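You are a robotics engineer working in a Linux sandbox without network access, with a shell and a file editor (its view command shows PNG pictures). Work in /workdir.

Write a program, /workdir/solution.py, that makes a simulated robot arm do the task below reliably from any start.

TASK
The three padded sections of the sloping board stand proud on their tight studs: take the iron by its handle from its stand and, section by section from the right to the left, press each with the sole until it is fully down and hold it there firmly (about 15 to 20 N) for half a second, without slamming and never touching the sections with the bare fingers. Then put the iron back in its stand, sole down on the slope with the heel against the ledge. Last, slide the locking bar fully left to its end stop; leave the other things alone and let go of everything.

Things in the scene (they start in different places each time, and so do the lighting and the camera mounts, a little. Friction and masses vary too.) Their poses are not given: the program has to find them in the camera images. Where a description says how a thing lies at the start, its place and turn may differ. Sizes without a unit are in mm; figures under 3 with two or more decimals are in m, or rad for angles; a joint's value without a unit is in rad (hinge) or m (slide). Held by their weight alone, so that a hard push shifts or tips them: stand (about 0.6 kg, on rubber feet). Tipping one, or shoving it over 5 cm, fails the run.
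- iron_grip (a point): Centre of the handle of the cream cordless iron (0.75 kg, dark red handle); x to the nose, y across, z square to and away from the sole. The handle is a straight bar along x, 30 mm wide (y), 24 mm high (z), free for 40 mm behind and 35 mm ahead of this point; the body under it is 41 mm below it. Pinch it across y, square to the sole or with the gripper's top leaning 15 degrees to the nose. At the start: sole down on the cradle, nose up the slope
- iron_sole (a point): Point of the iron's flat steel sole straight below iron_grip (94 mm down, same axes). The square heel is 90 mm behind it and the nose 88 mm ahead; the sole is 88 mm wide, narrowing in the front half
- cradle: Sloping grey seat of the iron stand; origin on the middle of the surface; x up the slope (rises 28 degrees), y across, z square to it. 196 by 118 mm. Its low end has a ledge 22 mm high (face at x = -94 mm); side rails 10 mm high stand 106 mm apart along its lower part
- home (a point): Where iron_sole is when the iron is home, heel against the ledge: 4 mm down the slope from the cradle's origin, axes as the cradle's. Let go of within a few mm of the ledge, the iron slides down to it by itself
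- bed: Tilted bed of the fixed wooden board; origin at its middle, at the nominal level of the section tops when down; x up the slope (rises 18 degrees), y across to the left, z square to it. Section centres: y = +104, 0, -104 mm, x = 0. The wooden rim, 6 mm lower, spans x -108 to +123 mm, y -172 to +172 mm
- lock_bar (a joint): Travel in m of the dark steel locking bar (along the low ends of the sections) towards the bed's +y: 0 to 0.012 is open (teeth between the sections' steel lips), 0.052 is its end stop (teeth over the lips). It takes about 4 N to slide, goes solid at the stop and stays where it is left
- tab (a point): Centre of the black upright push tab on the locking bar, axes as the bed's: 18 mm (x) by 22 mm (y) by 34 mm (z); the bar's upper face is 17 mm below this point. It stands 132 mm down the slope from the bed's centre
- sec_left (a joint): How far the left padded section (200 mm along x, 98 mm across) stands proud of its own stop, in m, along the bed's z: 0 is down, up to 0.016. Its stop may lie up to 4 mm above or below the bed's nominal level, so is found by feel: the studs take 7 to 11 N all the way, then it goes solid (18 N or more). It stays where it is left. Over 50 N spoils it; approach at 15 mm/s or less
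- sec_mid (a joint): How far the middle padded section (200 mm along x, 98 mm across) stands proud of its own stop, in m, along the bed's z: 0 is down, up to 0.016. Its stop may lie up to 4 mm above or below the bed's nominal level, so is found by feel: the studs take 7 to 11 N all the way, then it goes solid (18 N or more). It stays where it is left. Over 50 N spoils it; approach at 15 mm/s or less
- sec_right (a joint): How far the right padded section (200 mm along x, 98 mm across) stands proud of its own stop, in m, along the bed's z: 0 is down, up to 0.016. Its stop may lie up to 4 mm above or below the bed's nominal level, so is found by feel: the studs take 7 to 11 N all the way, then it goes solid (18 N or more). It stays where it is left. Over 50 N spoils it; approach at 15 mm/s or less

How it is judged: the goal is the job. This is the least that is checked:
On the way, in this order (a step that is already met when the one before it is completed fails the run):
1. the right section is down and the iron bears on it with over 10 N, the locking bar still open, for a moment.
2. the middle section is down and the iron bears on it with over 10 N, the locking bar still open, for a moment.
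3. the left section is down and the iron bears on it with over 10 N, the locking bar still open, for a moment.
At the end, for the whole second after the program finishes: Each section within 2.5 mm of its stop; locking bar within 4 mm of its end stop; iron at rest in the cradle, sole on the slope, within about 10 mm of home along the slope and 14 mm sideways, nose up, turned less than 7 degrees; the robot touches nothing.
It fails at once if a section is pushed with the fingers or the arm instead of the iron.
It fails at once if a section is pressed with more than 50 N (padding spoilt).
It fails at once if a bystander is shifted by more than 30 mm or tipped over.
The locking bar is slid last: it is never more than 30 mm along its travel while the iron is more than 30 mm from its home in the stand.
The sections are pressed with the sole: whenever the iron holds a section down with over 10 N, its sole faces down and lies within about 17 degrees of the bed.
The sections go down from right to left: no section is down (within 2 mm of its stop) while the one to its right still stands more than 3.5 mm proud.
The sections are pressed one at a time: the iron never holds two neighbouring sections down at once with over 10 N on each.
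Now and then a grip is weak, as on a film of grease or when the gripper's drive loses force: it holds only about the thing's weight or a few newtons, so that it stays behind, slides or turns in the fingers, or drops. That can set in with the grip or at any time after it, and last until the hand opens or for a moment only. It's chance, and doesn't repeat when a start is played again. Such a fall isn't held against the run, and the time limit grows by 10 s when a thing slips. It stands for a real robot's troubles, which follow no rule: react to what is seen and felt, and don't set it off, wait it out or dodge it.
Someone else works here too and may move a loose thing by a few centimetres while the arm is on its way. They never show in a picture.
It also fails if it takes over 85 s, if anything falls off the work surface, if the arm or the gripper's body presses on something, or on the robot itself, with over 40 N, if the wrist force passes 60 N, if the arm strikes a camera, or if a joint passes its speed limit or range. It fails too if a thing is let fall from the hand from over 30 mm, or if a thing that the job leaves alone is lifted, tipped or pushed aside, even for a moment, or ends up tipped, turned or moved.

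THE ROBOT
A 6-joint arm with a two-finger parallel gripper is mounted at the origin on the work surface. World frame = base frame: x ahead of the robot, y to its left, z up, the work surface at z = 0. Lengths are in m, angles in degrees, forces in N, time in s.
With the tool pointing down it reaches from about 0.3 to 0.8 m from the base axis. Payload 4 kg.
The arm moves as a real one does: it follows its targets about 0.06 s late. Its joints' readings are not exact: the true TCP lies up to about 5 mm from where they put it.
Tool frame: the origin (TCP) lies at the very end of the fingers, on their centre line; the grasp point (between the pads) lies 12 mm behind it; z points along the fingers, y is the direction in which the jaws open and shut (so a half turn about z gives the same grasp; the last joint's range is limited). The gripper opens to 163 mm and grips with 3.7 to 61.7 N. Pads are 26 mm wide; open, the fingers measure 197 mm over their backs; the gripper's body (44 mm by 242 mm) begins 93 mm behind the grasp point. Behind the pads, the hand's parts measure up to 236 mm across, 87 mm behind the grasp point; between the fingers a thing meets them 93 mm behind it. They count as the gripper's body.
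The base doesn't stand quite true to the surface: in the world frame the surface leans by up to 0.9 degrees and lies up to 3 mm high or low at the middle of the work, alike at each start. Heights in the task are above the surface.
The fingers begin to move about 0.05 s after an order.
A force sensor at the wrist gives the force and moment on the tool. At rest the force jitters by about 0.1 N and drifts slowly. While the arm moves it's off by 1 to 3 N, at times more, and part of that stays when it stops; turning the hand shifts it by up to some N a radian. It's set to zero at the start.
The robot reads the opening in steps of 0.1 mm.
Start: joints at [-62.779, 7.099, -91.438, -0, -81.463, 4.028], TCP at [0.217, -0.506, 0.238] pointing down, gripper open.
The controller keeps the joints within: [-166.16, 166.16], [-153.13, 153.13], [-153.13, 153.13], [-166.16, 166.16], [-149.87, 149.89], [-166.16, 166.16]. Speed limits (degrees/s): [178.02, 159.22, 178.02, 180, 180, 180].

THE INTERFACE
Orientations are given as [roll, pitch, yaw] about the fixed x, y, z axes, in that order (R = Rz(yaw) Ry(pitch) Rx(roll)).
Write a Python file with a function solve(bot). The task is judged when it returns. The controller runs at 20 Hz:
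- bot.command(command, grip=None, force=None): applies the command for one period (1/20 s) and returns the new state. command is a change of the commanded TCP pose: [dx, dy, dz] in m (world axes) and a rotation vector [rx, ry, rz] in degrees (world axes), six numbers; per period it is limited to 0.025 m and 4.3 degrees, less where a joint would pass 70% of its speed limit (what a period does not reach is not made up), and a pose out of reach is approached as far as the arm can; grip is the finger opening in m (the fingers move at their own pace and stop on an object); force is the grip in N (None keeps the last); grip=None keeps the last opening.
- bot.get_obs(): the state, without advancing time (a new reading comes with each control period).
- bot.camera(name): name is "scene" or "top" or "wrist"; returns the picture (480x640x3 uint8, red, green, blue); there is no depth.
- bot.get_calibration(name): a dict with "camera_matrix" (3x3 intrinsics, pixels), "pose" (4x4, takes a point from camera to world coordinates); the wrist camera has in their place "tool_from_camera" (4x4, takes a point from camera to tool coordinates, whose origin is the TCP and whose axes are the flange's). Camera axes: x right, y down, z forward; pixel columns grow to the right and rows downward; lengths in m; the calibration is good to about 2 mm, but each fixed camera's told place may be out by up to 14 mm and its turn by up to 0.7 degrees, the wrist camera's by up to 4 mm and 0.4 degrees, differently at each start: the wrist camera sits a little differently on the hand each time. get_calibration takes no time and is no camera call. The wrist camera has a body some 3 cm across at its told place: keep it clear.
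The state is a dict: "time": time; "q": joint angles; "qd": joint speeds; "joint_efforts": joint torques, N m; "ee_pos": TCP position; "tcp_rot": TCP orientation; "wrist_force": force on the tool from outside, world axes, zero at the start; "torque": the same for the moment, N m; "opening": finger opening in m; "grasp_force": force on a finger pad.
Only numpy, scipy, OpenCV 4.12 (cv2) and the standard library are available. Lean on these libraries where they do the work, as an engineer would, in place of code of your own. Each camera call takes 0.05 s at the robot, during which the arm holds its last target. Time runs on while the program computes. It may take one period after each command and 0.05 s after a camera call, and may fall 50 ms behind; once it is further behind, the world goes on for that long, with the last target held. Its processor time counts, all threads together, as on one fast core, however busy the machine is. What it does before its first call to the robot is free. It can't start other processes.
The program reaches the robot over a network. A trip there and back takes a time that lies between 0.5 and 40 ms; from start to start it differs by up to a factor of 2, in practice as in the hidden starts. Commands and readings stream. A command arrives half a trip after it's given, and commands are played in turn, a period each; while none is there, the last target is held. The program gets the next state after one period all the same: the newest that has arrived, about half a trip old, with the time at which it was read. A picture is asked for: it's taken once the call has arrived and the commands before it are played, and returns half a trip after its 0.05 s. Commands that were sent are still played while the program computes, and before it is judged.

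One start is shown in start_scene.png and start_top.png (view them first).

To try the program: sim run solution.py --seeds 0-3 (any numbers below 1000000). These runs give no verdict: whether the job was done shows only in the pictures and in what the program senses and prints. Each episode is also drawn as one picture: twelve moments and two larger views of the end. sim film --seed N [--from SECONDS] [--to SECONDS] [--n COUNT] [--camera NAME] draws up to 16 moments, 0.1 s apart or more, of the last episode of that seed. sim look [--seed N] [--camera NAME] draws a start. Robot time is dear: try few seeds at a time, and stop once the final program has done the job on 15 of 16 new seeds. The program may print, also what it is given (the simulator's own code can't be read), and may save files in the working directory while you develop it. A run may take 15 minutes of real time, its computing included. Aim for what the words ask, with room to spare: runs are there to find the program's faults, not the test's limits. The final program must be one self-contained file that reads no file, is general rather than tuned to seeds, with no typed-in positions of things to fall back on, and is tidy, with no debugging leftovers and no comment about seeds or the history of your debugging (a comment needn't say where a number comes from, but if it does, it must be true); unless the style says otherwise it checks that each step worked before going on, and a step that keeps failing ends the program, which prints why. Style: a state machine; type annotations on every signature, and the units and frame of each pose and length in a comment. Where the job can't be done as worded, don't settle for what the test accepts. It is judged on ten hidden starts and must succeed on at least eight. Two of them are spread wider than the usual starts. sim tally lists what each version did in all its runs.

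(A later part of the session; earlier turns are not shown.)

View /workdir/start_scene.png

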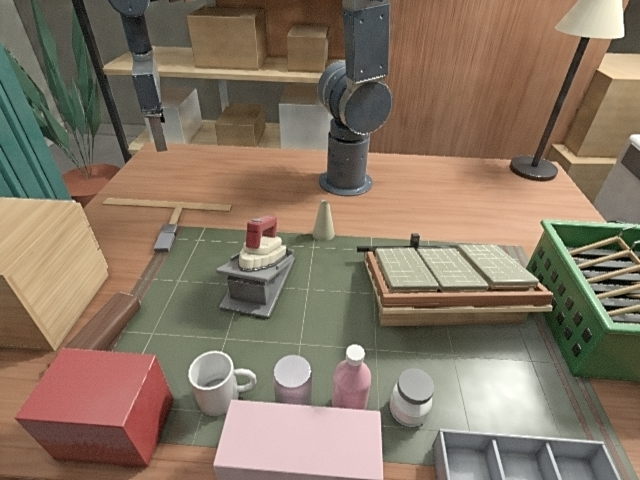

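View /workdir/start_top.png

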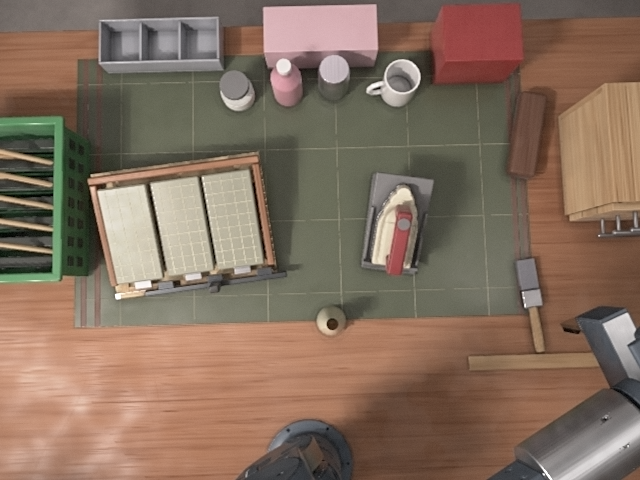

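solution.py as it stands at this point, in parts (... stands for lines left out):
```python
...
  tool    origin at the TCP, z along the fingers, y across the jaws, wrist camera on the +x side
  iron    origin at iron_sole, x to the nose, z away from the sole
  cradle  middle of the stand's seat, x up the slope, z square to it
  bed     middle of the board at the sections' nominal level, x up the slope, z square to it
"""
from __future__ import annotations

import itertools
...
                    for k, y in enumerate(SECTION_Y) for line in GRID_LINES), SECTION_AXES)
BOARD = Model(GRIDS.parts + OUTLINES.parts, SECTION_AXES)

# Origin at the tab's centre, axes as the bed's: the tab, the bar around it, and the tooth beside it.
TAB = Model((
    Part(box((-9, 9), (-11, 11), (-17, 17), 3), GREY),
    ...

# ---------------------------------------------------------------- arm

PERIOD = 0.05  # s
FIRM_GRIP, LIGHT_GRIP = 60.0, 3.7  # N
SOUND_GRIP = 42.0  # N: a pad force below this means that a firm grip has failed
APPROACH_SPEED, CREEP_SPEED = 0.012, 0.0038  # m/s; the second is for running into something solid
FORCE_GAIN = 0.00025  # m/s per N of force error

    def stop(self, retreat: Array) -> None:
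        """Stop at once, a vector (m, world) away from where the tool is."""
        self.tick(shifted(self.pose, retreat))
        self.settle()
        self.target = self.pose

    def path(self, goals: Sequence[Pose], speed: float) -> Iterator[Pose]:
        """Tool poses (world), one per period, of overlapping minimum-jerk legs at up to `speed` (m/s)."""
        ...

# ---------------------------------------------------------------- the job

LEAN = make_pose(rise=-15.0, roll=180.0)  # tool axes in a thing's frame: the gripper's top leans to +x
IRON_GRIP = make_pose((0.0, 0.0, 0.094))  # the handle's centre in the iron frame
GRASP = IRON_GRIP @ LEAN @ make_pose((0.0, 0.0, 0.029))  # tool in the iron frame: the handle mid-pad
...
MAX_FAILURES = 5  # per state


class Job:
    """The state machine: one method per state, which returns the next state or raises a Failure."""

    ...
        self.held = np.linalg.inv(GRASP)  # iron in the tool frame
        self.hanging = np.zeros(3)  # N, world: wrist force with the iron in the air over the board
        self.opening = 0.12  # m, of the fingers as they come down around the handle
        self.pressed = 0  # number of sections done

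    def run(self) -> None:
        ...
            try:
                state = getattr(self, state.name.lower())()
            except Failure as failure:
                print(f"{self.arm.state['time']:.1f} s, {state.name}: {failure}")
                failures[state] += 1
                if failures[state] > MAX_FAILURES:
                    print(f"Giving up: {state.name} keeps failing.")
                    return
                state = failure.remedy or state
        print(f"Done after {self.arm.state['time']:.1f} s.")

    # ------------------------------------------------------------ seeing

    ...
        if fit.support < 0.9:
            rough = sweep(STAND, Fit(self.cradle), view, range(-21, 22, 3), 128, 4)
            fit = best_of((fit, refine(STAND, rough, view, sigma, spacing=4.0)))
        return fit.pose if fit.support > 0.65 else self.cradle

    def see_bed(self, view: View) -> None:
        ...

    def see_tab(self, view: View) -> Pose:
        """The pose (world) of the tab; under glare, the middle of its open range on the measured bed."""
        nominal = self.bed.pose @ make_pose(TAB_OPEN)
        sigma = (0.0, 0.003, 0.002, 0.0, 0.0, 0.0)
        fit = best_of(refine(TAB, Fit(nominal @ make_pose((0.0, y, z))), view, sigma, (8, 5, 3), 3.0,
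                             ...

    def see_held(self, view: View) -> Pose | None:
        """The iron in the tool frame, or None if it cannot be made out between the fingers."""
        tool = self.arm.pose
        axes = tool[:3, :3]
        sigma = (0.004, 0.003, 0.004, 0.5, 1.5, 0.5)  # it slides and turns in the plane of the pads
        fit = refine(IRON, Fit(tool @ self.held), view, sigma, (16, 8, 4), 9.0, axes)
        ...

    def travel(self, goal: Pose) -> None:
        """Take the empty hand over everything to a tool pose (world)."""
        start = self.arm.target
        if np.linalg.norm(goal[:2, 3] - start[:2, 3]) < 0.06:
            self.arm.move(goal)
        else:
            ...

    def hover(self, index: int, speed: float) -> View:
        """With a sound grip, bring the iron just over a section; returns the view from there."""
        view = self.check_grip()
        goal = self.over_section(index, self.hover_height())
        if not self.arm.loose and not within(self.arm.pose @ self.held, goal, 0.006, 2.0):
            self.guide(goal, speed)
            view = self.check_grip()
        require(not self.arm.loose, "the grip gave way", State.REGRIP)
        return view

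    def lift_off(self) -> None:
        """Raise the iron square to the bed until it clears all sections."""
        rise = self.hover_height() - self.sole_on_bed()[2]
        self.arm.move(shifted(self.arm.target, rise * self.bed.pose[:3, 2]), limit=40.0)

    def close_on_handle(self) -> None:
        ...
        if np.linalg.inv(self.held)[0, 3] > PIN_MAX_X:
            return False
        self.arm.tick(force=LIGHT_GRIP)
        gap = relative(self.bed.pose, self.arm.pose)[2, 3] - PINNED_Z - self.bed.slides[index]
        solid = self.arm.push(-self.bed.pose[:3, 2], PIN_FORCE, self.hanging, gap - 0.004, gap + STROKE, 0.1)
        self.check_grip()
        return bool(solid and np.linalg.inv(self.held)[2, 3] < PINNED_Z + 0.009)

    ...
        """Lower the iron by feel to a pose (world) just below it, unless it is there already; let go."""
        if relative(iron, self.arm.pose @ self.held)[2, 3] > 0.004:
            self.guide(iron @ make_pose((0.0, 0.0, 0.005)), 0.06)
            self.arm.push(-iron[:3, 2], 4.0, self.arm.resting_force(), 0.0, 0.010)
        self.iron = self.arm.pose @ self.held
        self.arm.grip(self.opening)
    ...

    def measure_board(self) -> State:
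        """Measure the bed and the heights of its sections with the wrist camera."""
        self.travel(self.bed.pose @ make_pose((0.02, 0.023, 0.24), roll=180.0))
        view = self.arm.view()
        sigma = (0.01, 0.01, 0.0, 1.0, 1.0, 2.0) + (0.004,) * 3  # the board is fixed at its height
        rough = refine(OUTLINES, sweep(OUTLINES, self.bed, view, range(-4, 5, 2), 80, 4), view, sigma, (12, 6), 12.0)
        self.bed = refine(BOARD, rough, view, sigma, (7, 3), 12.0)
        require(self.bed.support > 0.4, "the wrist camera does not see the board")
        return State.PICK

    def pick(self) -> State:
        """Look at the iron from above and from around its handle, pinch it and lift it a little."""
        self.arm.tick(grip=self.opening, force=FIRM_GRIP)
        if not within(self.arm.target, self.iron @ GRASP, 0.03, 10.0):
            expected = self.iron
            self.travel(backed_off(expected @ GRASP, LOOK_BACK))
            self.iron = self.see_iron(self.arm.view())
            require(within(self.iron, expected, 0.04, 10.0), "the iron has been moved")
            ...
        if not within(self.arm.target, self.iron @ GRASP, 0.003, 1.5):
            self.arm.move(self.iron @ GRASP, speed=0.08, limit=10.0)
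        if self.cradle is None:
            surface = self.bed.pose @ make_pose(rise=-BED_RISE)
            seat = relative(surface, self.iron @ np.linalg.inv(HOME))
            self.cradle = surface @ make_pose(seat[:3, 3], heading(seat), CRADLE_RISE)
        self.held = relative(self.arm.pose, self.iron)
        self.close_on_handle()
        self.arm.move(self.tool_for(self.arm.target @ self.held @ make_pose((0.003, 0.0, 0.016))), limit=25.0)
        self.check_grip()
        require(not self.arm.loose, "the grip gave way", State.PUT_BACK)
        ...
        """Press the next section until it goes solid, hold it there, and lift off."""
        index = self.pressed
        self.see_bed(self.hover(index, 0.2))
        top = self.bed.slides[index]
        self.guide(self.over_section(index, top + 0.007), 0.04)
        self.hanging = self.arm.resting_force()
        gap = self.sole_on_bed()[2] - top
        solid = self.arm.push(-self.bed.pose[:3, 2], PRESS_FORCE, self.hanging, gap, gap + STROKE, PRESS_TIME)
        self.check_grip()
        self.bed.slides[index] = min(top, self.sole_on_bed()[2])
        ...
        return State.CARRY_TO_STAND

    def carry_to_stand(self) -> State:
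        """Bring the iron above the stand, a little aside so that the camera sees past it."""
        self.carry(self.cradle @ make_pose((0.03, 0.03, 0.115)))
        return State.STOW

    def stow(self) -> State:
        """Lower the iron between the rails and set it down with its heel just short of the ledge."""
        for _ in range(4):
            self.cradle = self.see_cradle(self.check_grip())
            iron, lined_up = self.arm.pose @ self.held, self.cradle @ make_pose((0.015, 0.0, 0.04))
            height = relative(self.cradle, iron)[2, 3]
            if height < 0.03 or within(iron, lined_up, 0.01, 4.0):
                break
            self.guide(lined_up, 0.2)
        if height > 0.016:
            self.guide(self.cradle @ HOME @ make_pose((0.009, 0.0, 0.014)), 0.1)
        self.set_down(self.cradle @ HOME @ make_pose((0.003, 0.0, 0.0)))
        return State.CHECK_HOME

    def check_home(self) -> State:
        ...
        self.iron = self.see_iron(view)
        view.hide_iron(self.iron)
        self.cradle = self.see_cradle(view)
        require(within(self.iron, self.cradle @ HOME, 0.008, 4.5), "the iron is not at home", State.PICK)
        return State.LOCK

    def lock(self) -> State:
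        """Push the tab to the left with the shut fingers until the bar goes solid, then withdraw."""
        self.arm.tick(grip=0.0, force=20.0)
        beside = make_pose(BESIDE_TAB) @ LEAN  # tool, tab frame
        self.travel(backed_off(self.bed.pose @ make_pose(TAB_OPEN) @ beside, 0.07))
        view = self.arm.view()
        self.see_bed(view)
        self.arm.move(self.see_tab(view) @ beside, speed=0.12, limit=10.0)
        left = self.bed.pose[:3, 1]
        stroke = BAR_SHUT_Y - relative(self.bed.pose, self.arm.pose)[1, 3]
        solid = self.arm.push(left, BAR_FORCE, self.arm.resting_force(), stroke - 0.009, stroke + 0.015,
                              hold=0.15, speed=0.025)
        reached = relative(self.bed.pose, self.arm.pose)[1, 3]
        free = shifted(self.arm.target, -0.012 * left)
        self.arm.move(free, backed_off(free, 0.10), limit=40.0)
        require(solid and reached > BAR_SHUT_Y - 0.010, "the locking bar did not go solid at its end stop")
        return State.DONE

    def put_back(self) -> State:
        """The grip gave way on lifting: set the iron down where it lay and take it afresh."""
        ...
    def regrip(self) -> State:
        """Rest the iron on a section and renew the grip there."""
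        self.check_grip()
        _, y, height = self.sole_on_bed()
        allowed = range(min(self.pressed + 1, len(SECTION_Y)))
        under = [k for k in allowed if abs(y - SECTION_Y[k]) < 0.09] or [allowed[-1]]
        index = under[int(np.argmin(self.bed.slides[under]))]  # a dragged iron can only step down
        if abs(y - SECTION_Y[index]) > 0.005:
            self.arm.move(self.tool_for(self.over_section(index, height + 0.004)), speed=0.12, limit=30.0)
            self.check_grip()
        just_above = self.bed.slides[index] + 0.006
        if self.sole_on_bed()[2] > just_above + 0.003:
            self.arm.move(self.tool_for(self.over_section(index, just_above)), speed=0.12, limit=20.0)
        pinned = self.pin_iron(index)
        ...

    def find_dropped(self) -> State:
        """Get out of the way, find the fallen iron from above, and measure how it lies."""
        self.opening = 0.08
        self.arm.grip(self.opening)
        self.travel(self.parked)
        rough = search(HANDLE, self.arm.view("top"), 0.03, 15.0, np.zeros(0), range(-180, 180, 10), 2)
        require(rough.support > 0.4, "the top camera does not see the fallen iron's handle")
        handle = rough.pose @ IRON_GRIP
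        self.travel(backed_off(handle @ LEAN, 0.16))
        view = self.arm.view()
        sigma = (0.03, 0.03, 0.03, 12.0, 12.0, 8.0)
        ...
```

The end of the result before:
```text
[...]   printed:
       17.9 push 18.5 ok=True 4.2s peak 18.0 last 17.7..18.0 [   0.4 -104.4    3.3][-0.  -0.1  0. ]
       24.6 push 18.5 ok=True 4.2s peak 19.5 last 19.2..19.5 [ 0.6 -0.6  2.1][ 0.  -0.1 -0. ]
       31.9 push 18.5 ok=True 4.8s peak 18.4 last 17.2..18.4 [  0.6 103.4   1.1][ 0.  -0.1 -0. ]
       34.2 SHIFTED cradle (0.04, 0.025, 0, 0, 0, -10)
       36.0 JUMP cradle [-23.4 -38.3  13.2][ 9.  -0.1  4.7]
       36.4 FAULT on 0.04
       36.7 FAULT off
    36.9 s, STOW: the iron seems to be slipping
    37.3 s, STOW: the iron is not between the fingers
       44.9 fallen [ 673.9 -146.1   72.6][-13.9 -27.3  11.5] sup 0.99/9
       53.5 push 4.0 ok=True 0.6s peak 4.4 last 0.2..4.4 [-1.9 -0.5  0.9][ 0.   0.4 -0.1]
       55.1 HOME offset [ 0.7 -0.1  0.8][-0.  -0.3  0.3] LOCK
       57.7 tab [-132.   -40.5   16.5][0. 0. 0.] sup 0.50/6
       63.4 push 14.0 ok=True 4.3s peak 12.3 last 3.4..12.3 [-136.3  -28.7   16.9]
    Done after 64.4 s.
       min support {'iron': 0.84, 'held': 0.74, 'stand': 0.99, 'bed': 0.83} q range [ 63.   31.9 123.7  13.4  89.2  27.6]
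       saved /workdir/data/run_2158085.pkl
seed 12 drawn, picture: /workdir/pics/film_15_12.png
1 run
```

```bash
cd /workdir; python3 - <<'E'
s=open('solution.py').read()
def rep(a,b):
    global s
    assert s.count(a)==1,(s.count(a),a);s=s.replace(a,b)
rep('''        self.tick(shifted(self.pose, retreat))
        self.settle()
        self.target = self.pose
''','''        start, step = self.target, step_between(self.target, shifted(self.pose, retreat))
        periods = int(np.linalg.norm(step[:3]) / MAX_STEP) + 1
        for share in np.arange(1, periods + 1) / periods:
            self.tick(displaced(start, share * step))
        self.settle()
''')
rep("PERIOD = 0.05  # s\n","PERIOD = 0.05  # s\nMAX_STEP = 0.018  # m per period: safely less than the controller would cut short\n")
rep("fit.support > 0.65 else self.cradle","fit.support > 0.75 else self.cradle")
rep('''        self.travel(self.bed.pose @ make_pose((0.02, 0.023, 0.24), roll=180.0))
        view = self.arm.view()
''','''        self.travel(self.bed.pose @ make_pose(rise=next(self.board_tilts)) @ BOARD_LOOK)
        view = self.arm.view()
''')
rep('''        rough = refine(OUTLINES, sweep(OUTLINES, self.bed, view, range(-4, 5, 2), 80, 4), view, sigma, (12, 6), 12.0)
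        self.bed = refine(BOARD, rough, view, sigma, (7, 3), 12.0)
        require(self.bed.support > 0.4, "the wrist camera does not see the board")
''','''        fit = sweep(OUTLINES, self.bed, view, range(-4, 5, 2), 80, 4)
        fit = refine(OUTLINES, fit, view, sigma, (12, 6), 12.0)
        fit = refine(BOARD, fit, view, sigma, (7, 3), 12.0)
        require(fit.support > 0.5, "the wrist camera does not see the board")
        self.bed = fit
''')
rep("        self.pressed = 0  # number","        self.board_tilts = itertools.cycle((0.0, 15.0, -12.0))  # degrees: each new look avoids the last glare\n        self.pressed = 0  # number")
rep("self.hanging, gap, gap + STROKE, PRESS_TIME)","self.hanging,\n                              gap - 0.002, gap + STROKE, PRESS_TIME)")
a=s.index("LEAN = make_pose");b=s.index("class Job:")
s=s[:a]+'''# Tool poses.
LEAN = make_pose(rise=-15.0, roll=180.0)  # in a thing's frame: fingers down, the gripper's top leaning to +x
IRON_GRIP = make_pose((0.0, 0.0, 0.094))  # iron frame: the handle's centre
GRASP = IRON_GRIP @ LEAN @ make_pose((0.0, 0.0, 0.029))  # iron frame: the handle in the middle of the pads
BOARD_LOOK = make_pose((0.02, 0.023, 0.24), roll=180.0)  # bed frame: the whole board in the wrist camera
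BESIDE_TAB = make_pose((-0.001, -0.041, 0.003)) @ LEAN  # tab frame: the shut fingers before they push
LOOK_BACK = 0.11  # m along the fingers, from the grasp to where the iron is looked at
TRAVEL_Z = 0.26  # m, world: TCP height at which the empty hand clears everything

# Iron poses in the cradle frame, in the order in which they are passed on the way home.
STAND_LOOK = make_pose((0.03, 0.03, 0.115))  # a little aside, so that the camera sees past the iron
LINED_UP = make_pose((0.015, 0.0, 0.04))
BELOW_LEDGE_TOP = make_pose((0.005, 0.0, 0.014))
RELEASE = make_pose((-0.001, 0.0, 0.0))  # the heel just short of the ledge
HOME = make_pose((-0.004, 0.0, 0.0))

# Holding the iron.
TEST_LIFT = make_pose((0.003, 0.0, 0.016))  # iron frame: the first lift, which shows whether the grip holds
CARRY_Z = 0.18  # m, world: height of iron_sole at which the iron clears the bystanders
NEARLY_SHUT = 0.044  # m: an opening at which the pads are just clear of the handle
PINNED_Z = 0.057  # m, iron frame: height of the TCP when the fingertips rest on the body
PIN_MAX_X = 0.018  # m, iron frame: with the TCP further forward, the fingertips would miss the body
PIN_FORCE = 25.0  # N: well above the iron's weight plus the drag of lightly shut pads
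TOUCH_FORCE = 4.0  # N

# The board.
HOVER = 0.010  # m along the bed's z: gap between the sole and the sections when moving over them
STROKE = 0.022  # m along the bed's z: the most a section goes down, with room for measuring errors
HIGHEST_STOP = 0.011  # m, bed frame: the highest a stop lies, with room for measuring errors
PRESS_FORCE, PRESS_TIME = 18.5, 0.8  # N, s
TAB_OPEN = make_pose((-0.132, -0.046, 0.012))  # bed frame: the tab in the middle of its open range
BAR_SHUT_Y = -0.028  # m, bed frame: the pushing fingertips when the bar is at its end stop
BAR_FORCE = 14.0  # N

MAX_FAILURES = 5  # per state


'''+s[b:]
rep("nominal = self.bed.pose @ make_pose(TAB_OPEN)","nominal = self.bed.pose @ TAB_OPEN")
rep('''        beside = make_pose(BESIDE_TAB) @ LEAN  # tool, tab frame
        self.travel(backed_off(self.bed.pose @ make_pose(TAB_OPEN) @ beside, 0.07))''','''        self.travel(backed_off(self.bed.pose @ TAB_OPEN @ BESIDE_TAB, 0.07))''')
rep("self.see_tab(view) @ beside","self.see_tab(view) @ BESIDE_TAB")
rep("self.held @ make_pose((0.003, 0.0, 0.016))","self.held @ TEST_LIFT")
rep('''"""Bring the iron above the stand, a little aside so that the camera sees past it."""
        self.carry(self.cradle @ make_pose((0.03, 0.03, 0.115)))''','''"""Bring the iron above the stand."""
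        self.carry(self.cradle @ STAND_LOOK)''')
a=s.index("        for _ in range(4):\n            self.cradle = self.see_cradle");b=s.index("        return State.CHECK_HOME")
s=s[:a]+'''        for _ in range(4):
            self.cradle = self.see_cradle(self.check_grip())
            iron = relative(self.cradle, self.arm.pose @ self.held)  # cradle frame
            if iron[2, 3] < 0.03 or within(iron, LINED_UP, 0.01, 4.0):
                break
            self.guide(self.cradle @ LINED_UP, 0.2)
        if iron[2, 3] > BELOW_LEDGE_TOP[2, 3]:
            self.guide(self.cradle @ BELOW_LEDGE_TOP, 0.1)
        self.set_down(self.cradle @ RELEASE)
'''+s[b:]
rep("self.arm.push(-iron[:3, 2], 4.0,","self.arm.push(-iron[:3, 2], TOUCH_FORCE,")
rep('''        gap = self.sole_on_bed()[2] - top
''','''        gap = self.sole_on_bed()[2] - top  # m along the bed's z
''')
rep("        top = self.bed.slides[index]\n","        top = self.bed.slides[index]  # m, bed frame\n")
rep('''        self.check_grip()
        self.bed.slides[index] = min(top, self.sole_on_bed()[2])
        down = solid and self.bed.slides[index] < HIGHEST_STOP
        self.pressed += int(down)
''','''        load = (self.arm.force - self.hanging) @ self.bed.pose[:3, 2]
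        self.check_grip()
        self.bed.slides[index] = min(top, self.sole_on_bed()[2])
        down = solid and self.bed.slides[index] < HIGHEST_STOP
        if down:
            self.pressed += 1
            self.say(f"{SECTION_NAMES[index]} section solid after {(top - self.bed.slides[index]) / MM:.0f} mm,"
                     f" held with {load:.0f} N")
''')
rep('''print(f"{self.arm.state['time']:.1f} s, {state.name}: {failure}")''','''self.say(f"{state.name}: {failure}")''')
rep('''print(f"Giving up: {state.name} keeps failing.")''','''self.say(f"giving up, since {state.name} keeps failing")''')
rep('''        print(f"Done after {self.arm.state['time']:.1f} s.")
''','''        self.say("done")

    def say(self, message: str) -> None:
        """Print a message with the robot's time."""
        print(f"{self.arm.state['time']:5.1f} s  {message}")
''')
rep('''"the iron is not at home", State.PICK)
''','''"the iron is not at home", State.PICK)
        offset = relative(self.cradle @ HOME, self.iron)[:3, 3]  # m, cradle axes
        self.say(f"iron in its stand, {np.linalg.norm(offset) / MM:.0f} mm from home")
''')
rep('''its end stop")
        return State.DONE''','''its end stop")
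        self.say("locking bar solid at its end stop")
        return State.DONE''')
rep("        stroke = BAR_SHUT_Y - relative(self.bed.pose, self.arm.pose)[1, 3]\n","        stroke = BAR_SHUT_Y - relative(self.bed.pose, self.arm.pose)[1, 3]  # m along the bed's y\n")
rep("        reached = relative(self.bed.pose, self.arm.pose)[1, 3]\n","        reached = relative(self.bed.pose, self.arm.pose)[1, 3]  # m, bed frame\n")
rep("        free = shifted(self.arm.target, -0.012 * left)\n","        free = shifted(self.arm.target, -0.012 * left)  # tool, world\n")
rep("        left = self.bed.pose[:3, 1]\n","        left = self.bed.pose[:3, 1]  # unit vector, world\n")
rep("        _, y, height = self.sole_on_bed()\n","        _, y, height = self.sole_on_bed()  # m, bed frame\n")
rep("        just_above = self.bed.slides[index] + 0.006\n","        just_above = self.bed.slides[index] + 0.006  # m, bed frame\n")
rep("        handle = rough.pose @ IRON_GRIP\n","        handle = rough.pose @ IRON_GRIP  # world\n")
rep("        rise = self.hover_height() - self.sole_on_bed()[2]\n","        rise = self.hover_height() - self.sole_on_bed()[2]  # m along the bed's z\n")
rep(" - PINNED_Z - self.bed.slides[index]\n"," - PINNED_Z - self.bed.slides[index]  # m, bed's z\n")
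rep("            expected = self.iron\n","            expected = self.iron  # world\n")
rep("make_pose(rise=-BED_RISE)\n","make_pose(rise=-BED_RISE)  # world: parallel to the work surface\n")
rep("self.iron @ np.linalg.inv(HOME))\n","self.iron @ np.linalg.inv(HOME))  # cradle in that frame\n")
rep("        tool = self.arm.pose\n","        tool = self.arm.pose  # world\n")
rep("nominal = self.bed.pose @ TAB_OPEN\n","nominal = self.bed.pose @ TAB_OPEN  # world\n")
rep("        goal = self.over_section(index, self.hover_height())\n","        goal = self.over_section(index, self.hover_height())  # iron, world\n")
rep("        start = self.arm.target\n        if np","        start = self.arm.target  # tool, world\n        if np")
rep("  bed     middle of the board at the sections' nominal level, x up the slope, z square to it\n","  bed     middle of the board at the sections' nominal level, x up the slope, z square to it\n  tab     centre of the locking bar's push tab, axes as the bed's\n")
rep("# Origin at the tab's centre, axes as the bed's: the tab,","# Tab frame: the tab,")
rep("        self.opening = 0.08\n","        self.opening = 0.08  # m: narrower, since the iron may lie close to something\n")
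open('solution.py','w').write(s)
E
awk 'length>115{print FILENAME": "FNR": "length}' solution.py; python3 -m pyflakes solution.py 2>&1 | head; sed -n '/^# Tool poses/,$p' solution.py; sim run solution.py --seeds 20-23
```

```text
# Tool poses.
LEAN = make_pose(rise=-15.0, roll=180.0)  # in a thing's frame: fingers down, the gripper's top leaning to +x
IRON_GRIP = make_pose((0.0, 0.0, 0.094))  # iron frame: the handle's centre
GRASP = IRON_GRIP @ LEAN @ make_pose((0.0, 0.0, 0.029))  # iron frame: the handle in the middle of the pads
BOARD_LOOK = make_pose((0.02, 0.023, 0.24), roll=180.0)  # bed frame: the whole board in the wrist camera
BESIDE_TAB = make_pose((-0.001, -0.041, 0.003)) @ LEAN  # tab frame: the shut fingers before they push
LOOK_BACK = 0.11  # m along the fingers, from the grasp to where the iron is looked at
TRAVEL_Z = 0.26  # m, world: TCP height at which the empty hand clears everything

# Iron poses in the cradle frame, in the order in which they are passed on the way home.
STAND_LOOK = make_pose((0.03, 0.03, 0.115))  # a little aside, so that the camera sees past the iron
LINED_UP = make_pose((0.015, 0.0, 0.04))
BELOW_LEDGE_TOP = make_pose((0.005, 0.0, 0.014))
RELEASE = make_pose((-0.001, 0.0, 0.0))  # the heel just short of the ledge
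HOME = make_pose((-0.004, 0.0, 0.0))

# Holding the iron.
TEST_LIFT = make_pose((0.003, 0.0, 0.016))  # iron frame: the first lift, which shows whether the grip holds
CARRY_Z = 0.18  # m, world: height of iron_sole at which the iron clears the bystanders
NEARLY_SHUT = 0.044  # m: an opening at which the pads are just clear of the handle
PINNED_Z = 0.057  # m, iron frame: height of the TCP when the fingertips rest on the body
PIN_MAX_X = 0.018  # m, iron frame: with the TCP further forward, the fingertips would miss the body
PIN_FORCE = 25.0  # N: well above the iron's weight plus the drag of lightly shut pads
TOUCH_FORCE = 4.0  # N

# The board.
HOVER = 0.010  # m along the bed's z: gap between the sole and the sections when moving over them
STROKE = 0.022  # m along the bed's z: the most a section goes down, with room for measuring errors
HIGHEST_STOP = 0.011  # m, bed frame: the highest a stop lies, with room for measuring errors
PRESS_FORCE, PRESS_TIME = 18.5, 0.8  # N, s
TAB_OPEN = make_pose((-0.132, -0.046, 0.012))  # bed frame: the tab in the middle of its open range
BAR_SHUT_Y = -0.028  # m, bed frame: the pushing fingertips when the bar is at its end stop
BAR_FORCE = 14.0  # N

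MAX_FAILURES = 5  # per state


class Job:
    """The state machine: one method per state, which returns the next state or raises a Failure."""

    def __init__(self, bot: Any) -> None:
        self.arm = Arm(bot)
        self.parked = self.arm.pose  # tool, world: out of the top camera's way
        self.bed = Fit(np.eye(4))  # bed, world; its slides are the section tops (m, bed frame)
        self.iron = np.eye(4)  # iron, world: where it last lay
        self.cradle: Pose | None = None  # cradle, world
        self.held = np.linalg.inv(GRASP)  # iron in the tool frame
        self.hanging = np.zeros(3)  # N, world: wrist force with the iron in the air over the board
        self.opening = 0.12  # m, of the fingers as they come down around the handle
        self.board_tilts = itertools.cycle((0.0, 15.0, -12.0))  # degrees: each new look avoids the last glare
        self.pressed = 0  # number of sections done

    def run(self) -> None:
        """Step through the states until the job is done or one of them keeps failing."""
        state, failures = State.SURVEY, Counter()
        while state is not State.DONE:
            try:
                state = getattr(self, state.name.lower())()
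            except Failure as failure:
                self.say(f"{state.name}: {failure}")
                failures[state] += 1
                if failures[state] > MAX_FAILURES:
                    self.say(f"giving up, since {state.name} keeps failing")
                    return
                state = failure.remedy or state
        self.say("done")

    def say(self, message: str) -> None:
        """Print a message with the robot's time."""
        print(f"{self.arm.state['time']:5.1f} s  {message}")

    # ------------------------------------------------------------ seeing

    def see_iron(self, view: View) -> Pose:
        """The pose (world) of the iron, lying within some centimetres of where it last lay."""
        rough = sweep(HANDLE, Fit(self.iron), view, range(-16, 17, 4), 200, 4)
        fit = best_of(refine(IRON, start, view, (0.02, 0.02, 0.006, 2.0, 2.0, 4.0))
                      for start in (Fit(self.iron), rough))
        require(fit.support > 0.5, "the iron is not where it was", State.FIND_DROPPED)
        return fit.pose

    def see_cradle(self, view: View) -> Pose:
        """The pose (world) of the cradle within some centimetres of where it last stood; there, if unseen."""
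        sigma = (0.01, 0.01, 0.001, 0.2, 0.2, 3.0)
        fit = refine(STAND, Fit(self.cradle), view, sigma, spacing=4.0)
        if fit.support < 0.9:
            rough = sweep(STAND, Fit(self.cradle), view, range(-21, 22, 3), 128, 4)
            fit = best_of((fit, refine(STAND, rough, view, sigma, spacing=4.0)))
        return fit.pose if fit.support > 0.75 else self.cradle

    def see_bed(self, view: View) -> None:
        """Correct the bed's pose from close by, where the arm's own errors are those of the work."""
        sigma = (0.003, 0.003, 0.001, 0.3, 0.3, 0.5) + (0.002,) * 3
        fit = refine(GRIDS, self.bed, view, sigma, (9, 4), 14.0)
        if fit.support > 0.6:
            self.bed = fit

    def see_tab(self, view: View) -> Pose:
        """The pose (world) of the tab; under glare, the middle of its open range on the measured bed."""
        nominal = self.bed.pose @ TAB_OPEN  # world
        sigma = (0.0, 0.003, 0.002, 0.0, 0.0, 0.0)
        fit = best_of(refine(TAB, Fit(nominal @ make_pose((0.0, y, z))), view, sigma, (8, 5, 3), 3.0,
                             nominal[:3, :3]) for y in (-0.004, 0.004) for z in (-0.004, 0.0, 0.004))
        return fit.pose if fit.support > 0.35 and within(fit.pose, nominal, 0.01, 1.0) else nominal

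    def see_held(self, view: View) -> Pose | None:
        """The iron in the tool frame, or None if it cannot be made out between the fingers."""
        tool = self.arm.pose  # world
        axes = tool[:3, :3]
        sigma = (0.004, 0.003, 0.004, 0.5, 1.5, 0.5)  # it slides and turns in the plane of the pads
        fit = refine(IRON, Fit(tool @ self.held), view, sigma, (16, 8, 4), 9.0, axes)
        if fit.support < 0.62:
            sigma = (0.01, 0.004, 0.01, 2.0, 8.0, 2.0)
            slips = (make_pose((0.0, 0.0, sink - 0.02), rise=turn) @ make_pose((0.0, 0.0, 0.02))
                     for sink in (-0.016, 0.0, 0.016, 0.032) for turn in (-16.0, 0.0, 16.0))  # tool frame
            starts = (sweep(HANDLE, Fit(tool @ slip @ self.held), view, (0,), 160, 4) for slip in slips)
            rough = best_of(refine(IRON, start, view, sigma, (40, 20, 8), 16.0, axes) for start in starts)
            fit = best_of((fit, refine(IRON, rough, view, sigma, (16, 8, 4), 9.0, axes)))
        return relative(tool, fit.pose) if fit.support > 0.48 else None

    def check_grip(self) -> View:
        """Note whether the iron has moved in the fingers; returns the wrist view with the iron hidden."""
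        view = self.arm.view()
        held = self.see_held(view)
        self.arm.loose |= held is None or not within(held, self.held, 0.005, 3.5)
        if held is not None and self.arm.loose:
            self.held = held
        view.hide_iron(self.arm.pose @ self.held)
        return view

    def sole_on_bed(self) -> Array:
        """The held iron's sole point (m, bed frame)."""
        return relative(self.bed.pose, self.arm.pose @ self.held)[:3, 3]

    # ------------------------------------------------------------ moving

    def tool_for(self, iron: Pose) -> Pose:
        """The tool pose (world) that puts the held iron at a pose (world)."""
        return iron @ np.linalg.inv(self.held)

    def over_section(self, index: int, height: float) -> Pose:
        """The iron's pose (world) centred on a section, with its sole at a height (m, bed frame)."""
        return self.bed.pose @ make_pose((0.0, SECTION_Y[index], height))

    def hover_height(self) -> float:
        """The height (m, bed frame) at which the sole clears all sections."""
        return float(np.max(self.bed.slides)) + HOVER

    def travel(self, goal: Pose) -> None:
        """Take the empty hand over everything to a tool pose (world)."""
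        start = self.arm.target  # tool, world
        if np.linalg.norm(goal[:2, 3] - start[:2, 3]) < 0.06:
            self.arm.move(goal)
        else:
            self.arm.move(raised_to(start, TRAVEL_Z), raised_to(goal, TRAVEL_Z), goal)

    def carry(self, iron: Pose) -> None:
        """Take the iron over the bystanders to above a pose (world); there is nowhere to stop on the way."""
        self.arm.move(self.tool_for(raised_to(self.arm.target @ self.held, CARRY_Z)),
                      self.tool_for(raised_to(iron, CARRY_Z)), limit=20.0)

    def guide(self, iron: Pose, speed: float) -> None:
        """Take the iron straight to a pose (world) near a support, at up to `speed` (m/s)."""
        self.arm.move(self.tool_for(iron), speed=speed, limit=12.0, stop_on_slip=True)

    def hover(self, index: int, speed: float) -> View:
        """With a sound grip, bring the iron just over a section; returns the view from there."""
        view = self.check_grip()
        goal = self.over_section(index, self.hover_height())  # iron, world
        if not self.arm.loose and not within(self.arm.pose @ self.held, goal, 0.006, 2.0):
            self.guide(goal, speed)
            view = self.check_grip()
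        require(not self.arm.loose, "the grip gave way", State.REGRIP)
        return view

    def lift_off(self) -> None:
        """Raise the iron square to the bed until it clears all sections."""
        rise = self.hover_height() - self.sole_on_bed()[2]  # m along the bed's z
        self.arm.move(shifted(self.arm.target, rise * self.bed.pose[:3, 2]), limit=40.0)

    def close_on_handle(self) -> None:
        """Shut the fingers, gently for the last bit, and note how the iron sits in them."""
        self.arm.grip(NEARLY_SHUT)
        for opening in np.arange(NEARLY_SHUT, 0.026, -0.0025):
            self.arm.tick(grip=opening)
        self.arm.grip(0.0)
        self.arm.loaded = True
        self.arm.tick()
        held = self.see_held(self.arm.view())
        if held is not None:
            self.held = held

    def pin_iron(self, index: int) -> bool:
        """Run the fingertips down onto the iron's body, so that it stays on the slope when they open."""
        if np.linalg.inv(self.held)[0, 3] > PIN_MAX_X:
            return False
        self.arm.tick(force=LIGHT_GRIP)
        gap = relative(self.bed.pose, self.arm.pose)[2, 3] - PINNED_Z - self.bed.slides[index]  # m, bed's z
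        solid = self.arm.push(-self.bed.pose[:3, 2], PIN_FORCE, self.hanging, gap - 0.004, gap + STROKE, 0.1)
        self.check_grip()
        return bool(solid and np.linalg.inv(self.held)[2, 3] < PINNED_Z + 0.009)

    def set_down(self, iron: Pose) -> None:
        """Lower the iron by feel to a pose (world) just below it, unless it is there already; let go."""
        if relative(iron, self.arm.pose @ self.held)[2, 3] > 0.004:
            self.guide(iron @ make_pose((0.0, 0.0, 0.005)), 0.06)
            self.arm.push(-iron[:3, 2], TOUCH_FORCE, self.arm.resting_force(), 0.0, 0.010)
        self.iron = self.arm.pose @ self.held
        self.arm.grip(self.opening)

    # ------------------------------------------------------------ the states

    def survey(self) -> State:
        """Find the board and the iron roughly with the top camera."""
        view = self.arm.view("top")
        self.bed = search(OUTLINES, view, BED_HEIGHT, BED_RISE, np.full(3, 0.012), range(-60, 61, 6), 4)
        iron = search(HANDLE, view, CRADLE_HEIGHT, CRADLE_RISE, np.zeros(0), range(-72, 73, 8), 2)
        require(self.bed.support > 0.2, "the top camera does not see the board")
        require(iron.support > 0.5, "the top camera does not see the iron")
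        self.iron = iron.pose
        return State.MEASURE_BOARD

    def measure_board(self) -> State:
        """Measure the bed and the heights of its sections with the wrist camera."""
        self.travel(self.bed.pose @ make_pose(rise=next(self.board_tilts)) @ BOARD_LOOK)
        view = self.arm.view()
        sigma = (0.01, 0.01, 0.0, 1.0, 1.0, 2.0) + (0.004,) * 3  # the board is fixed at its height
        fit = sweep(OUTLINES, self.bed, view, range(-4, 5, 2), 80, 4)
        fit = refine(OUTLINES, fit, view, sigma, (12, 6), 12.0)
        fit = refine(BOARD, fit, view, sigma, (7, 3), 12.0)
        require(fit.support > 0.5, "the wrist camera does not see the board")
        self.bed = fit
        return State.PICK

    def pick(self) -> State:
        """Look at the iron from above and from around its handle, pinch it and lift it a little."""
        self.arm.tick(grip=self.opening, force=FIRM_GRIP)
        if not within(self.arm.target, self.iron @ GRASP, 0.03, 10.0):
            expected = self.iron  # world
            self.travel(backed_off(expected @ GRASP, LOOK_BACK))
            self.iron = self.see_iron(self.arm.view())
            require(within(self.iron, expected, 0.04, 10.0), "the iron has been moved")
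            self.arm.move(backed_off(self.iron @ GRASP, 0.08), self.iron @ GRASP, speed=0.18, limit=10.0)
        self.iron = self.see_iron(self.arm.view())
        require(within(self.arm.target, self.iron @ GRASP, 0.03, 10.0), "the iron has been moved")
        if not within(self.arm.target, self.iron @ GRASP, 0.003, 1.5):
            self.arm.move(self.iron @ GRASP, speed=0.08, limit=10.0)
        if self.cradle is None:
            surface = self.bed.pose @ make_pose(rise=-BED_RISE)  # world: parallel to the work surface
            seat = relative(surface, self.iron @ np.linalg.inv(HOME))  # cradle in that frame
            self.cradle = surface @ make_pose(seat[:3, 3], heading(seat), CRADLE_RISE)
        self.held = relative(self.arm.pose, self.iron)
        self.close_on_handle()
        self.arm.move(self.tool_for(self.arm.target @ self.held @ TEST_LIFT), limit=25.0)
        self.check_grip()
        require(not self.arm.loose, "the grip gave way", State.PUT_BACK)
        return State.CARRY_TO_BOARD if self.pressed < len(SECTION_Y) else State.CARRY_TO_STAND

    def carry_to_board(self) -> State:
        """Bring the iron above the next section."""
        self.carry(self.over_section(self.pressed, self.hover_height()))
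        self.hanging = self.arm.force
        return State.PRESS

    def press(self) -> State:
        """Press the next section until it goes solid, hold it there, and lift off."""
        index = self.pressed
        self.see_bed(self.hover(index, 0.2))
        top = self.bed.slides[index]  # m, bed frame
        self.guide(self.over_section(index, top + 0.007), 0.04)
        self.hanging = self.arm.resting_force()
        gap = self.sole_on_bed()[2] - top  # m along the bed's z
        solid = self.arm.push(-self.bed.pose[:3, 2], PRESS_FORCE, self.hanging,
                              gap - 0.002, gap + STROKE, PRESS_TIME)
        load = (self.arm.force - self.hanging) @ self.bed.pose[:3, 2]
        self.check_grip()
        self.bed.slides[index] = min(top, self.sole_on_bed()[2])
        down = solid and self.bed.slides[index] < HIGHEST_STOP
        if down:
            self.pressed += 1
            self.say(f"{SECTION_NAMES[index]} section solid after {(top - self.bed.slides[index]) / MM:.0f} mm,"
                     f" held with {load:.0f} N")
        require(not self.arm.loose, "the grip gave way", State.REGRIP)
        self.lift_off()
        require(down, f"the {SECTION_NAMES[index]} section did not go solid at its stop")
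        return self.next_on_board()

    def next_on_board(self) -> State:
        """The state that follows when the iron hovers over the board."""
        return State.PRESS if self.pressed < len(SECTION_Y) else State.LEAVE_BOARD

    def leave_board(self) -> State:
        """Take the iron low over the sections to the one nearest the stand."""
        stand_y = relative(self.bed.pose, self.cradle)[1, 3]  # m, bed frame
        self.hover(int(np.argmin(np.abs(stand_y - SECTION_Y))), 0.25)
        return State.CARRY_TO_STAND

    def carry_to_stand(self) -> State:
        """Bring the iron above the stand."""
        self.carry(self.cradle @ STAND_LOOK)
        return State.STOW

    def stow(self) -> State:
        """Lower the iron between the rails and set it down with its heel just short of the ledge."""
        for _ in range(4):
            self.cradle = self.see_cradle(self.check_grip())
            iron = relative(self.cradle, self.arm.pose @ self.held)  # cradle frame
            if iron[2, 3] < 0.03 or within(iron, LINED_UP, 0.01, 4.0):
                break
            self.guide(self.cradle @ LINED_UP, 0.2)
        if iron[2, 3] > BELOW_LEDGE_TOP[2, 3]:
            self.guide(self.cradle @ BELOW_LEDGE_TOP, 0.1)
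        self.set_down(self.cradle @ RELEASE)
        return State.CHECK_HOME

    def check_home(self) -> State:
        """Back off and see that the iron sits at home."""
        self.arm.move(backed_off(self.iron @ GRASP, LOOK_BACK))
        view = self.arm.view()
        self.iron = self.see_iron(view)
        view.hide_iron(self.iron)
        self.cradle = self.see_cradle(view)
        require(within(self.iron, self.cradle @ HOME, 0.008, 4.5), "the iron is not at home", State.PICK)
        offset = relative(self.cradle @ HOME, self.iron)[:3, 3]  # m, cradle axes
        self.say(f"iron in its stand, {np.linalg.norm(offset) / MM:.0f} mm from home")
        return State.LOCK

    def lock(self) -> State:
        """Push the tab to the left with the shut fingers until the bar goes solid, then withdraw."""
        self.arm.tick(grip=0.0, force=20.0)
        self.travel(backed_off(self.bed.pose @ TAB_OPEN @ BESIDE_TAB, 0.07))
        view = self.arm.view()
        self.see_bed(view)
        self.arm.move(self.see_tab(view) @ BESIDE_TAB, speed=0.12, limit=10.0)
        left = self.bed.pose[:3, 1]  # unit vector, world
        stroke = BAR_SHUT_Y - relative(self.bed.pose, self.arm.pose)[1, 3]  # m along the bed's y
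        solid = self.arm.push(left, BAR_FORCE, self.arm.resting_force(), stroke - 0.009, stroke + 0.015,
                              hold=0.15, speed=0.025)
        reached = relative(self.bed.pose, self.arm.pose)[1, 3]  # m, bed frame
        free = shifted(self.arm.target, -0.012 * left)  # tool, world
        self.arm.move(free, backed_off(free, 0.10), limit=40.0)
        require(solid and reached > BAR_SHUT_Y - 0.010, "the locking bar did not go solid at its end stop")
        self.say("locking bar solid at its end stop")
        return State.DONE

    def put_back(self) -> State:
        """The grip gave way on lifting: set the iron down where it lay and take it afresh."""
        self.check_grip()
        self.set_down(self.iron)
        return State.PICK

    def regrip(self) -> State:
        """Rest the iron on a section and renew the grip there."""
        self.check_grip()
        _, y, height = self.sole_on_bed()  # m, bed frame
        allowed = range(min(self.pressed + 1, len(SECTION_Y)))
        under = [k for k in allowed if abs(y - SECTION_Y[k]) < 0.09] or [allowed[-1]]
        index = under[int(np.argmin(self.bed.slides[under]))]  # a dragged iron can only step down
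        if abs(y - SECTION_Y[index]) > 0.005:
            self.arm.move(self.tool_for(self.over_section(index, height + 0.004)), speed=0.12, limit=30.0)
            self.check_grip()
        just_above = self.bed.slides[index] + 0.006  # m, bed frame
        if self.sole_on_bed()[2] > just_above + 0.003:
            self.arm.move(self.tool_for(self.over_section(index, just_above)), speed=0.12, limit=20.0)
        pinned = self.pin_iron(index)
        self.arm.grip(0.0)
        if pinned or self.arm.state["grasp_force"] < SOUND_GRIP:
            self.close_on_handle()
        self.arm.loaded = True
        self.bed.slides[index] = self.sole_on_bed()[2]
        self.lift_off()
        return self.next_on_board()

    def find_dropped(self) -> State:
        """Get out of the way, find the fallen iron from above, and measure how it lies."""
        self.opening = 0.08  # m: narrower, since the iron may lie close to something
        self.arm.grip(self.opening)
        self.travel(self.parked)
        rough = search(HANDLE, self.arm.view("top"), 0.03, 15.0, np.zeros(0), range(-180, 180, 10), 2)
        require(rough.support > 0.4, "the top camera does not see the fallen iron's handle")
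        handle = rough.pose @ IRON_GRIP  # world
        self.travel(backed_off(handle @ LEAN, 0.16))
        view = self.arm.view()
        sigma = (0.03, 0.03, 0.03, 12.0, 12.0, 8.0)
        ways_to_lie = ((0.09, 0.0), (0.125, 20.0), (0.17, 25.0))  # handle height (m, world), rise (degrees)
        guesses = (make_pose((*handle[:2, 3], z), heading(handle), rise, roll) @ np.linalg.inv(IRON_GRIP)
                   for z, rise in ways_to_lie for roll in (-25.0, 0.0, 25.0))
        fit = best_of(refine(IRON, sweep(HANDLE, Fit(guess), view, (-12, 0, 12), 120, 4), view, sigma,
                             (24, 14, 8, 5, 3), 9.0) for guess in guesses)
        require(fit.support > 0.55, "the wrist camera does not see the fallen iron upright")
        require(fit.pose[2, 2] > 0.6, "the iron lies on its side, where its handle cannot be pinched")
        self.iron = fit.pose
        return State.PICK


def solve(bot: Any) -> None:
    """Do the whole job."""
    cv2.setNumThreads(1)
    Job(bot).run()
seed 20: ran (53.61 s, 0.92 s of it while the program computed)
  peaks (forces smoothed over 0.04 s; joint_speed as a share of its limit): {'wrist_N': 13.3, 'joint_speed': 0.36}
  printed:
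     17.6 s  right section solid after 8 mm, held with 17 N
     24.8 s  middle section solid after 10 mm, held with 19 N
     32.0 s  left section solid after 10 mm, held with 18 N
     41.9 s  iron in its stand, 1 mm from home
     52.3 s  locking bar solid at its end stop
     52.3 s  done
seed 21: ran (59.5 s, 1.1 s of it while the program computed)
  peaks (forces smoothed over 0.04 s; joint_speed as a share of its limit): {'wrist_N': 12.85, 'joint_speed': 0.38}
  printed:
     19.6 s  right section solid after 10 mm, held with 18 N
     29.0 s  middle section solid after 17 mm, held with 19 N
     37.3 s  left section solid after 13 mm, held with 20 N
     47.2 s  iron in its stand, 2 mm from home
     58.2 s  locking bar solid at its end stop
     58.2 s  done
seed 22: ran (54.43 s, 1.81 s of it while the program computed)
  peaks (forces smoothed over 0.04 s; joint_speed as a share of its limit): {'wrist_N': 13.23, 'joint_speed': 0.39}
  printed:
     18.8 s  right section solid after 10 mm, held with 20 N
     26.7 s  middle section solid after 11 mm, held with 19 N
     33.0 s  left section solid after 8 mm, held with 20 N
     43.1 s  iron in its stand, 2 mm from home
     53.1 s  locking bar solid at its end stop
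     53.1 s  done
seed 23: ran (51.93 s, 0.91 s of it while the program computed)
  peaks (forces smoothed over 0.04 s; joint_speed as a share of its limit): {'wrist_N': 13.98, 'joint_speed': 0.35}
  printed:
     18.1 s  right section solid after 11 mm, held with 18 N
     24.3 s  middle section solid after 8 mm, held with 20 N
     31.3 s  left section solid after 10 mm, held with 20 N
     40.9 s  iron in its stand, 0 mm from home
     50.6 s  locking bar solid at its end stop
     50.6 s  done
seed 20 drawn, picture: /workdir/pics/film_19_20.png
seed 21 drawn, picture: /workdir/pics/film_19_21.png
seed 22 drawn, picture: /workdir/pics/film_19_22.png
seed 23 drawn, picture: /workdir/pics/film_19_23.png
4 run
```

View /workdir/pics/film_19_20.png

View /workdir/pics/film_19_22.png

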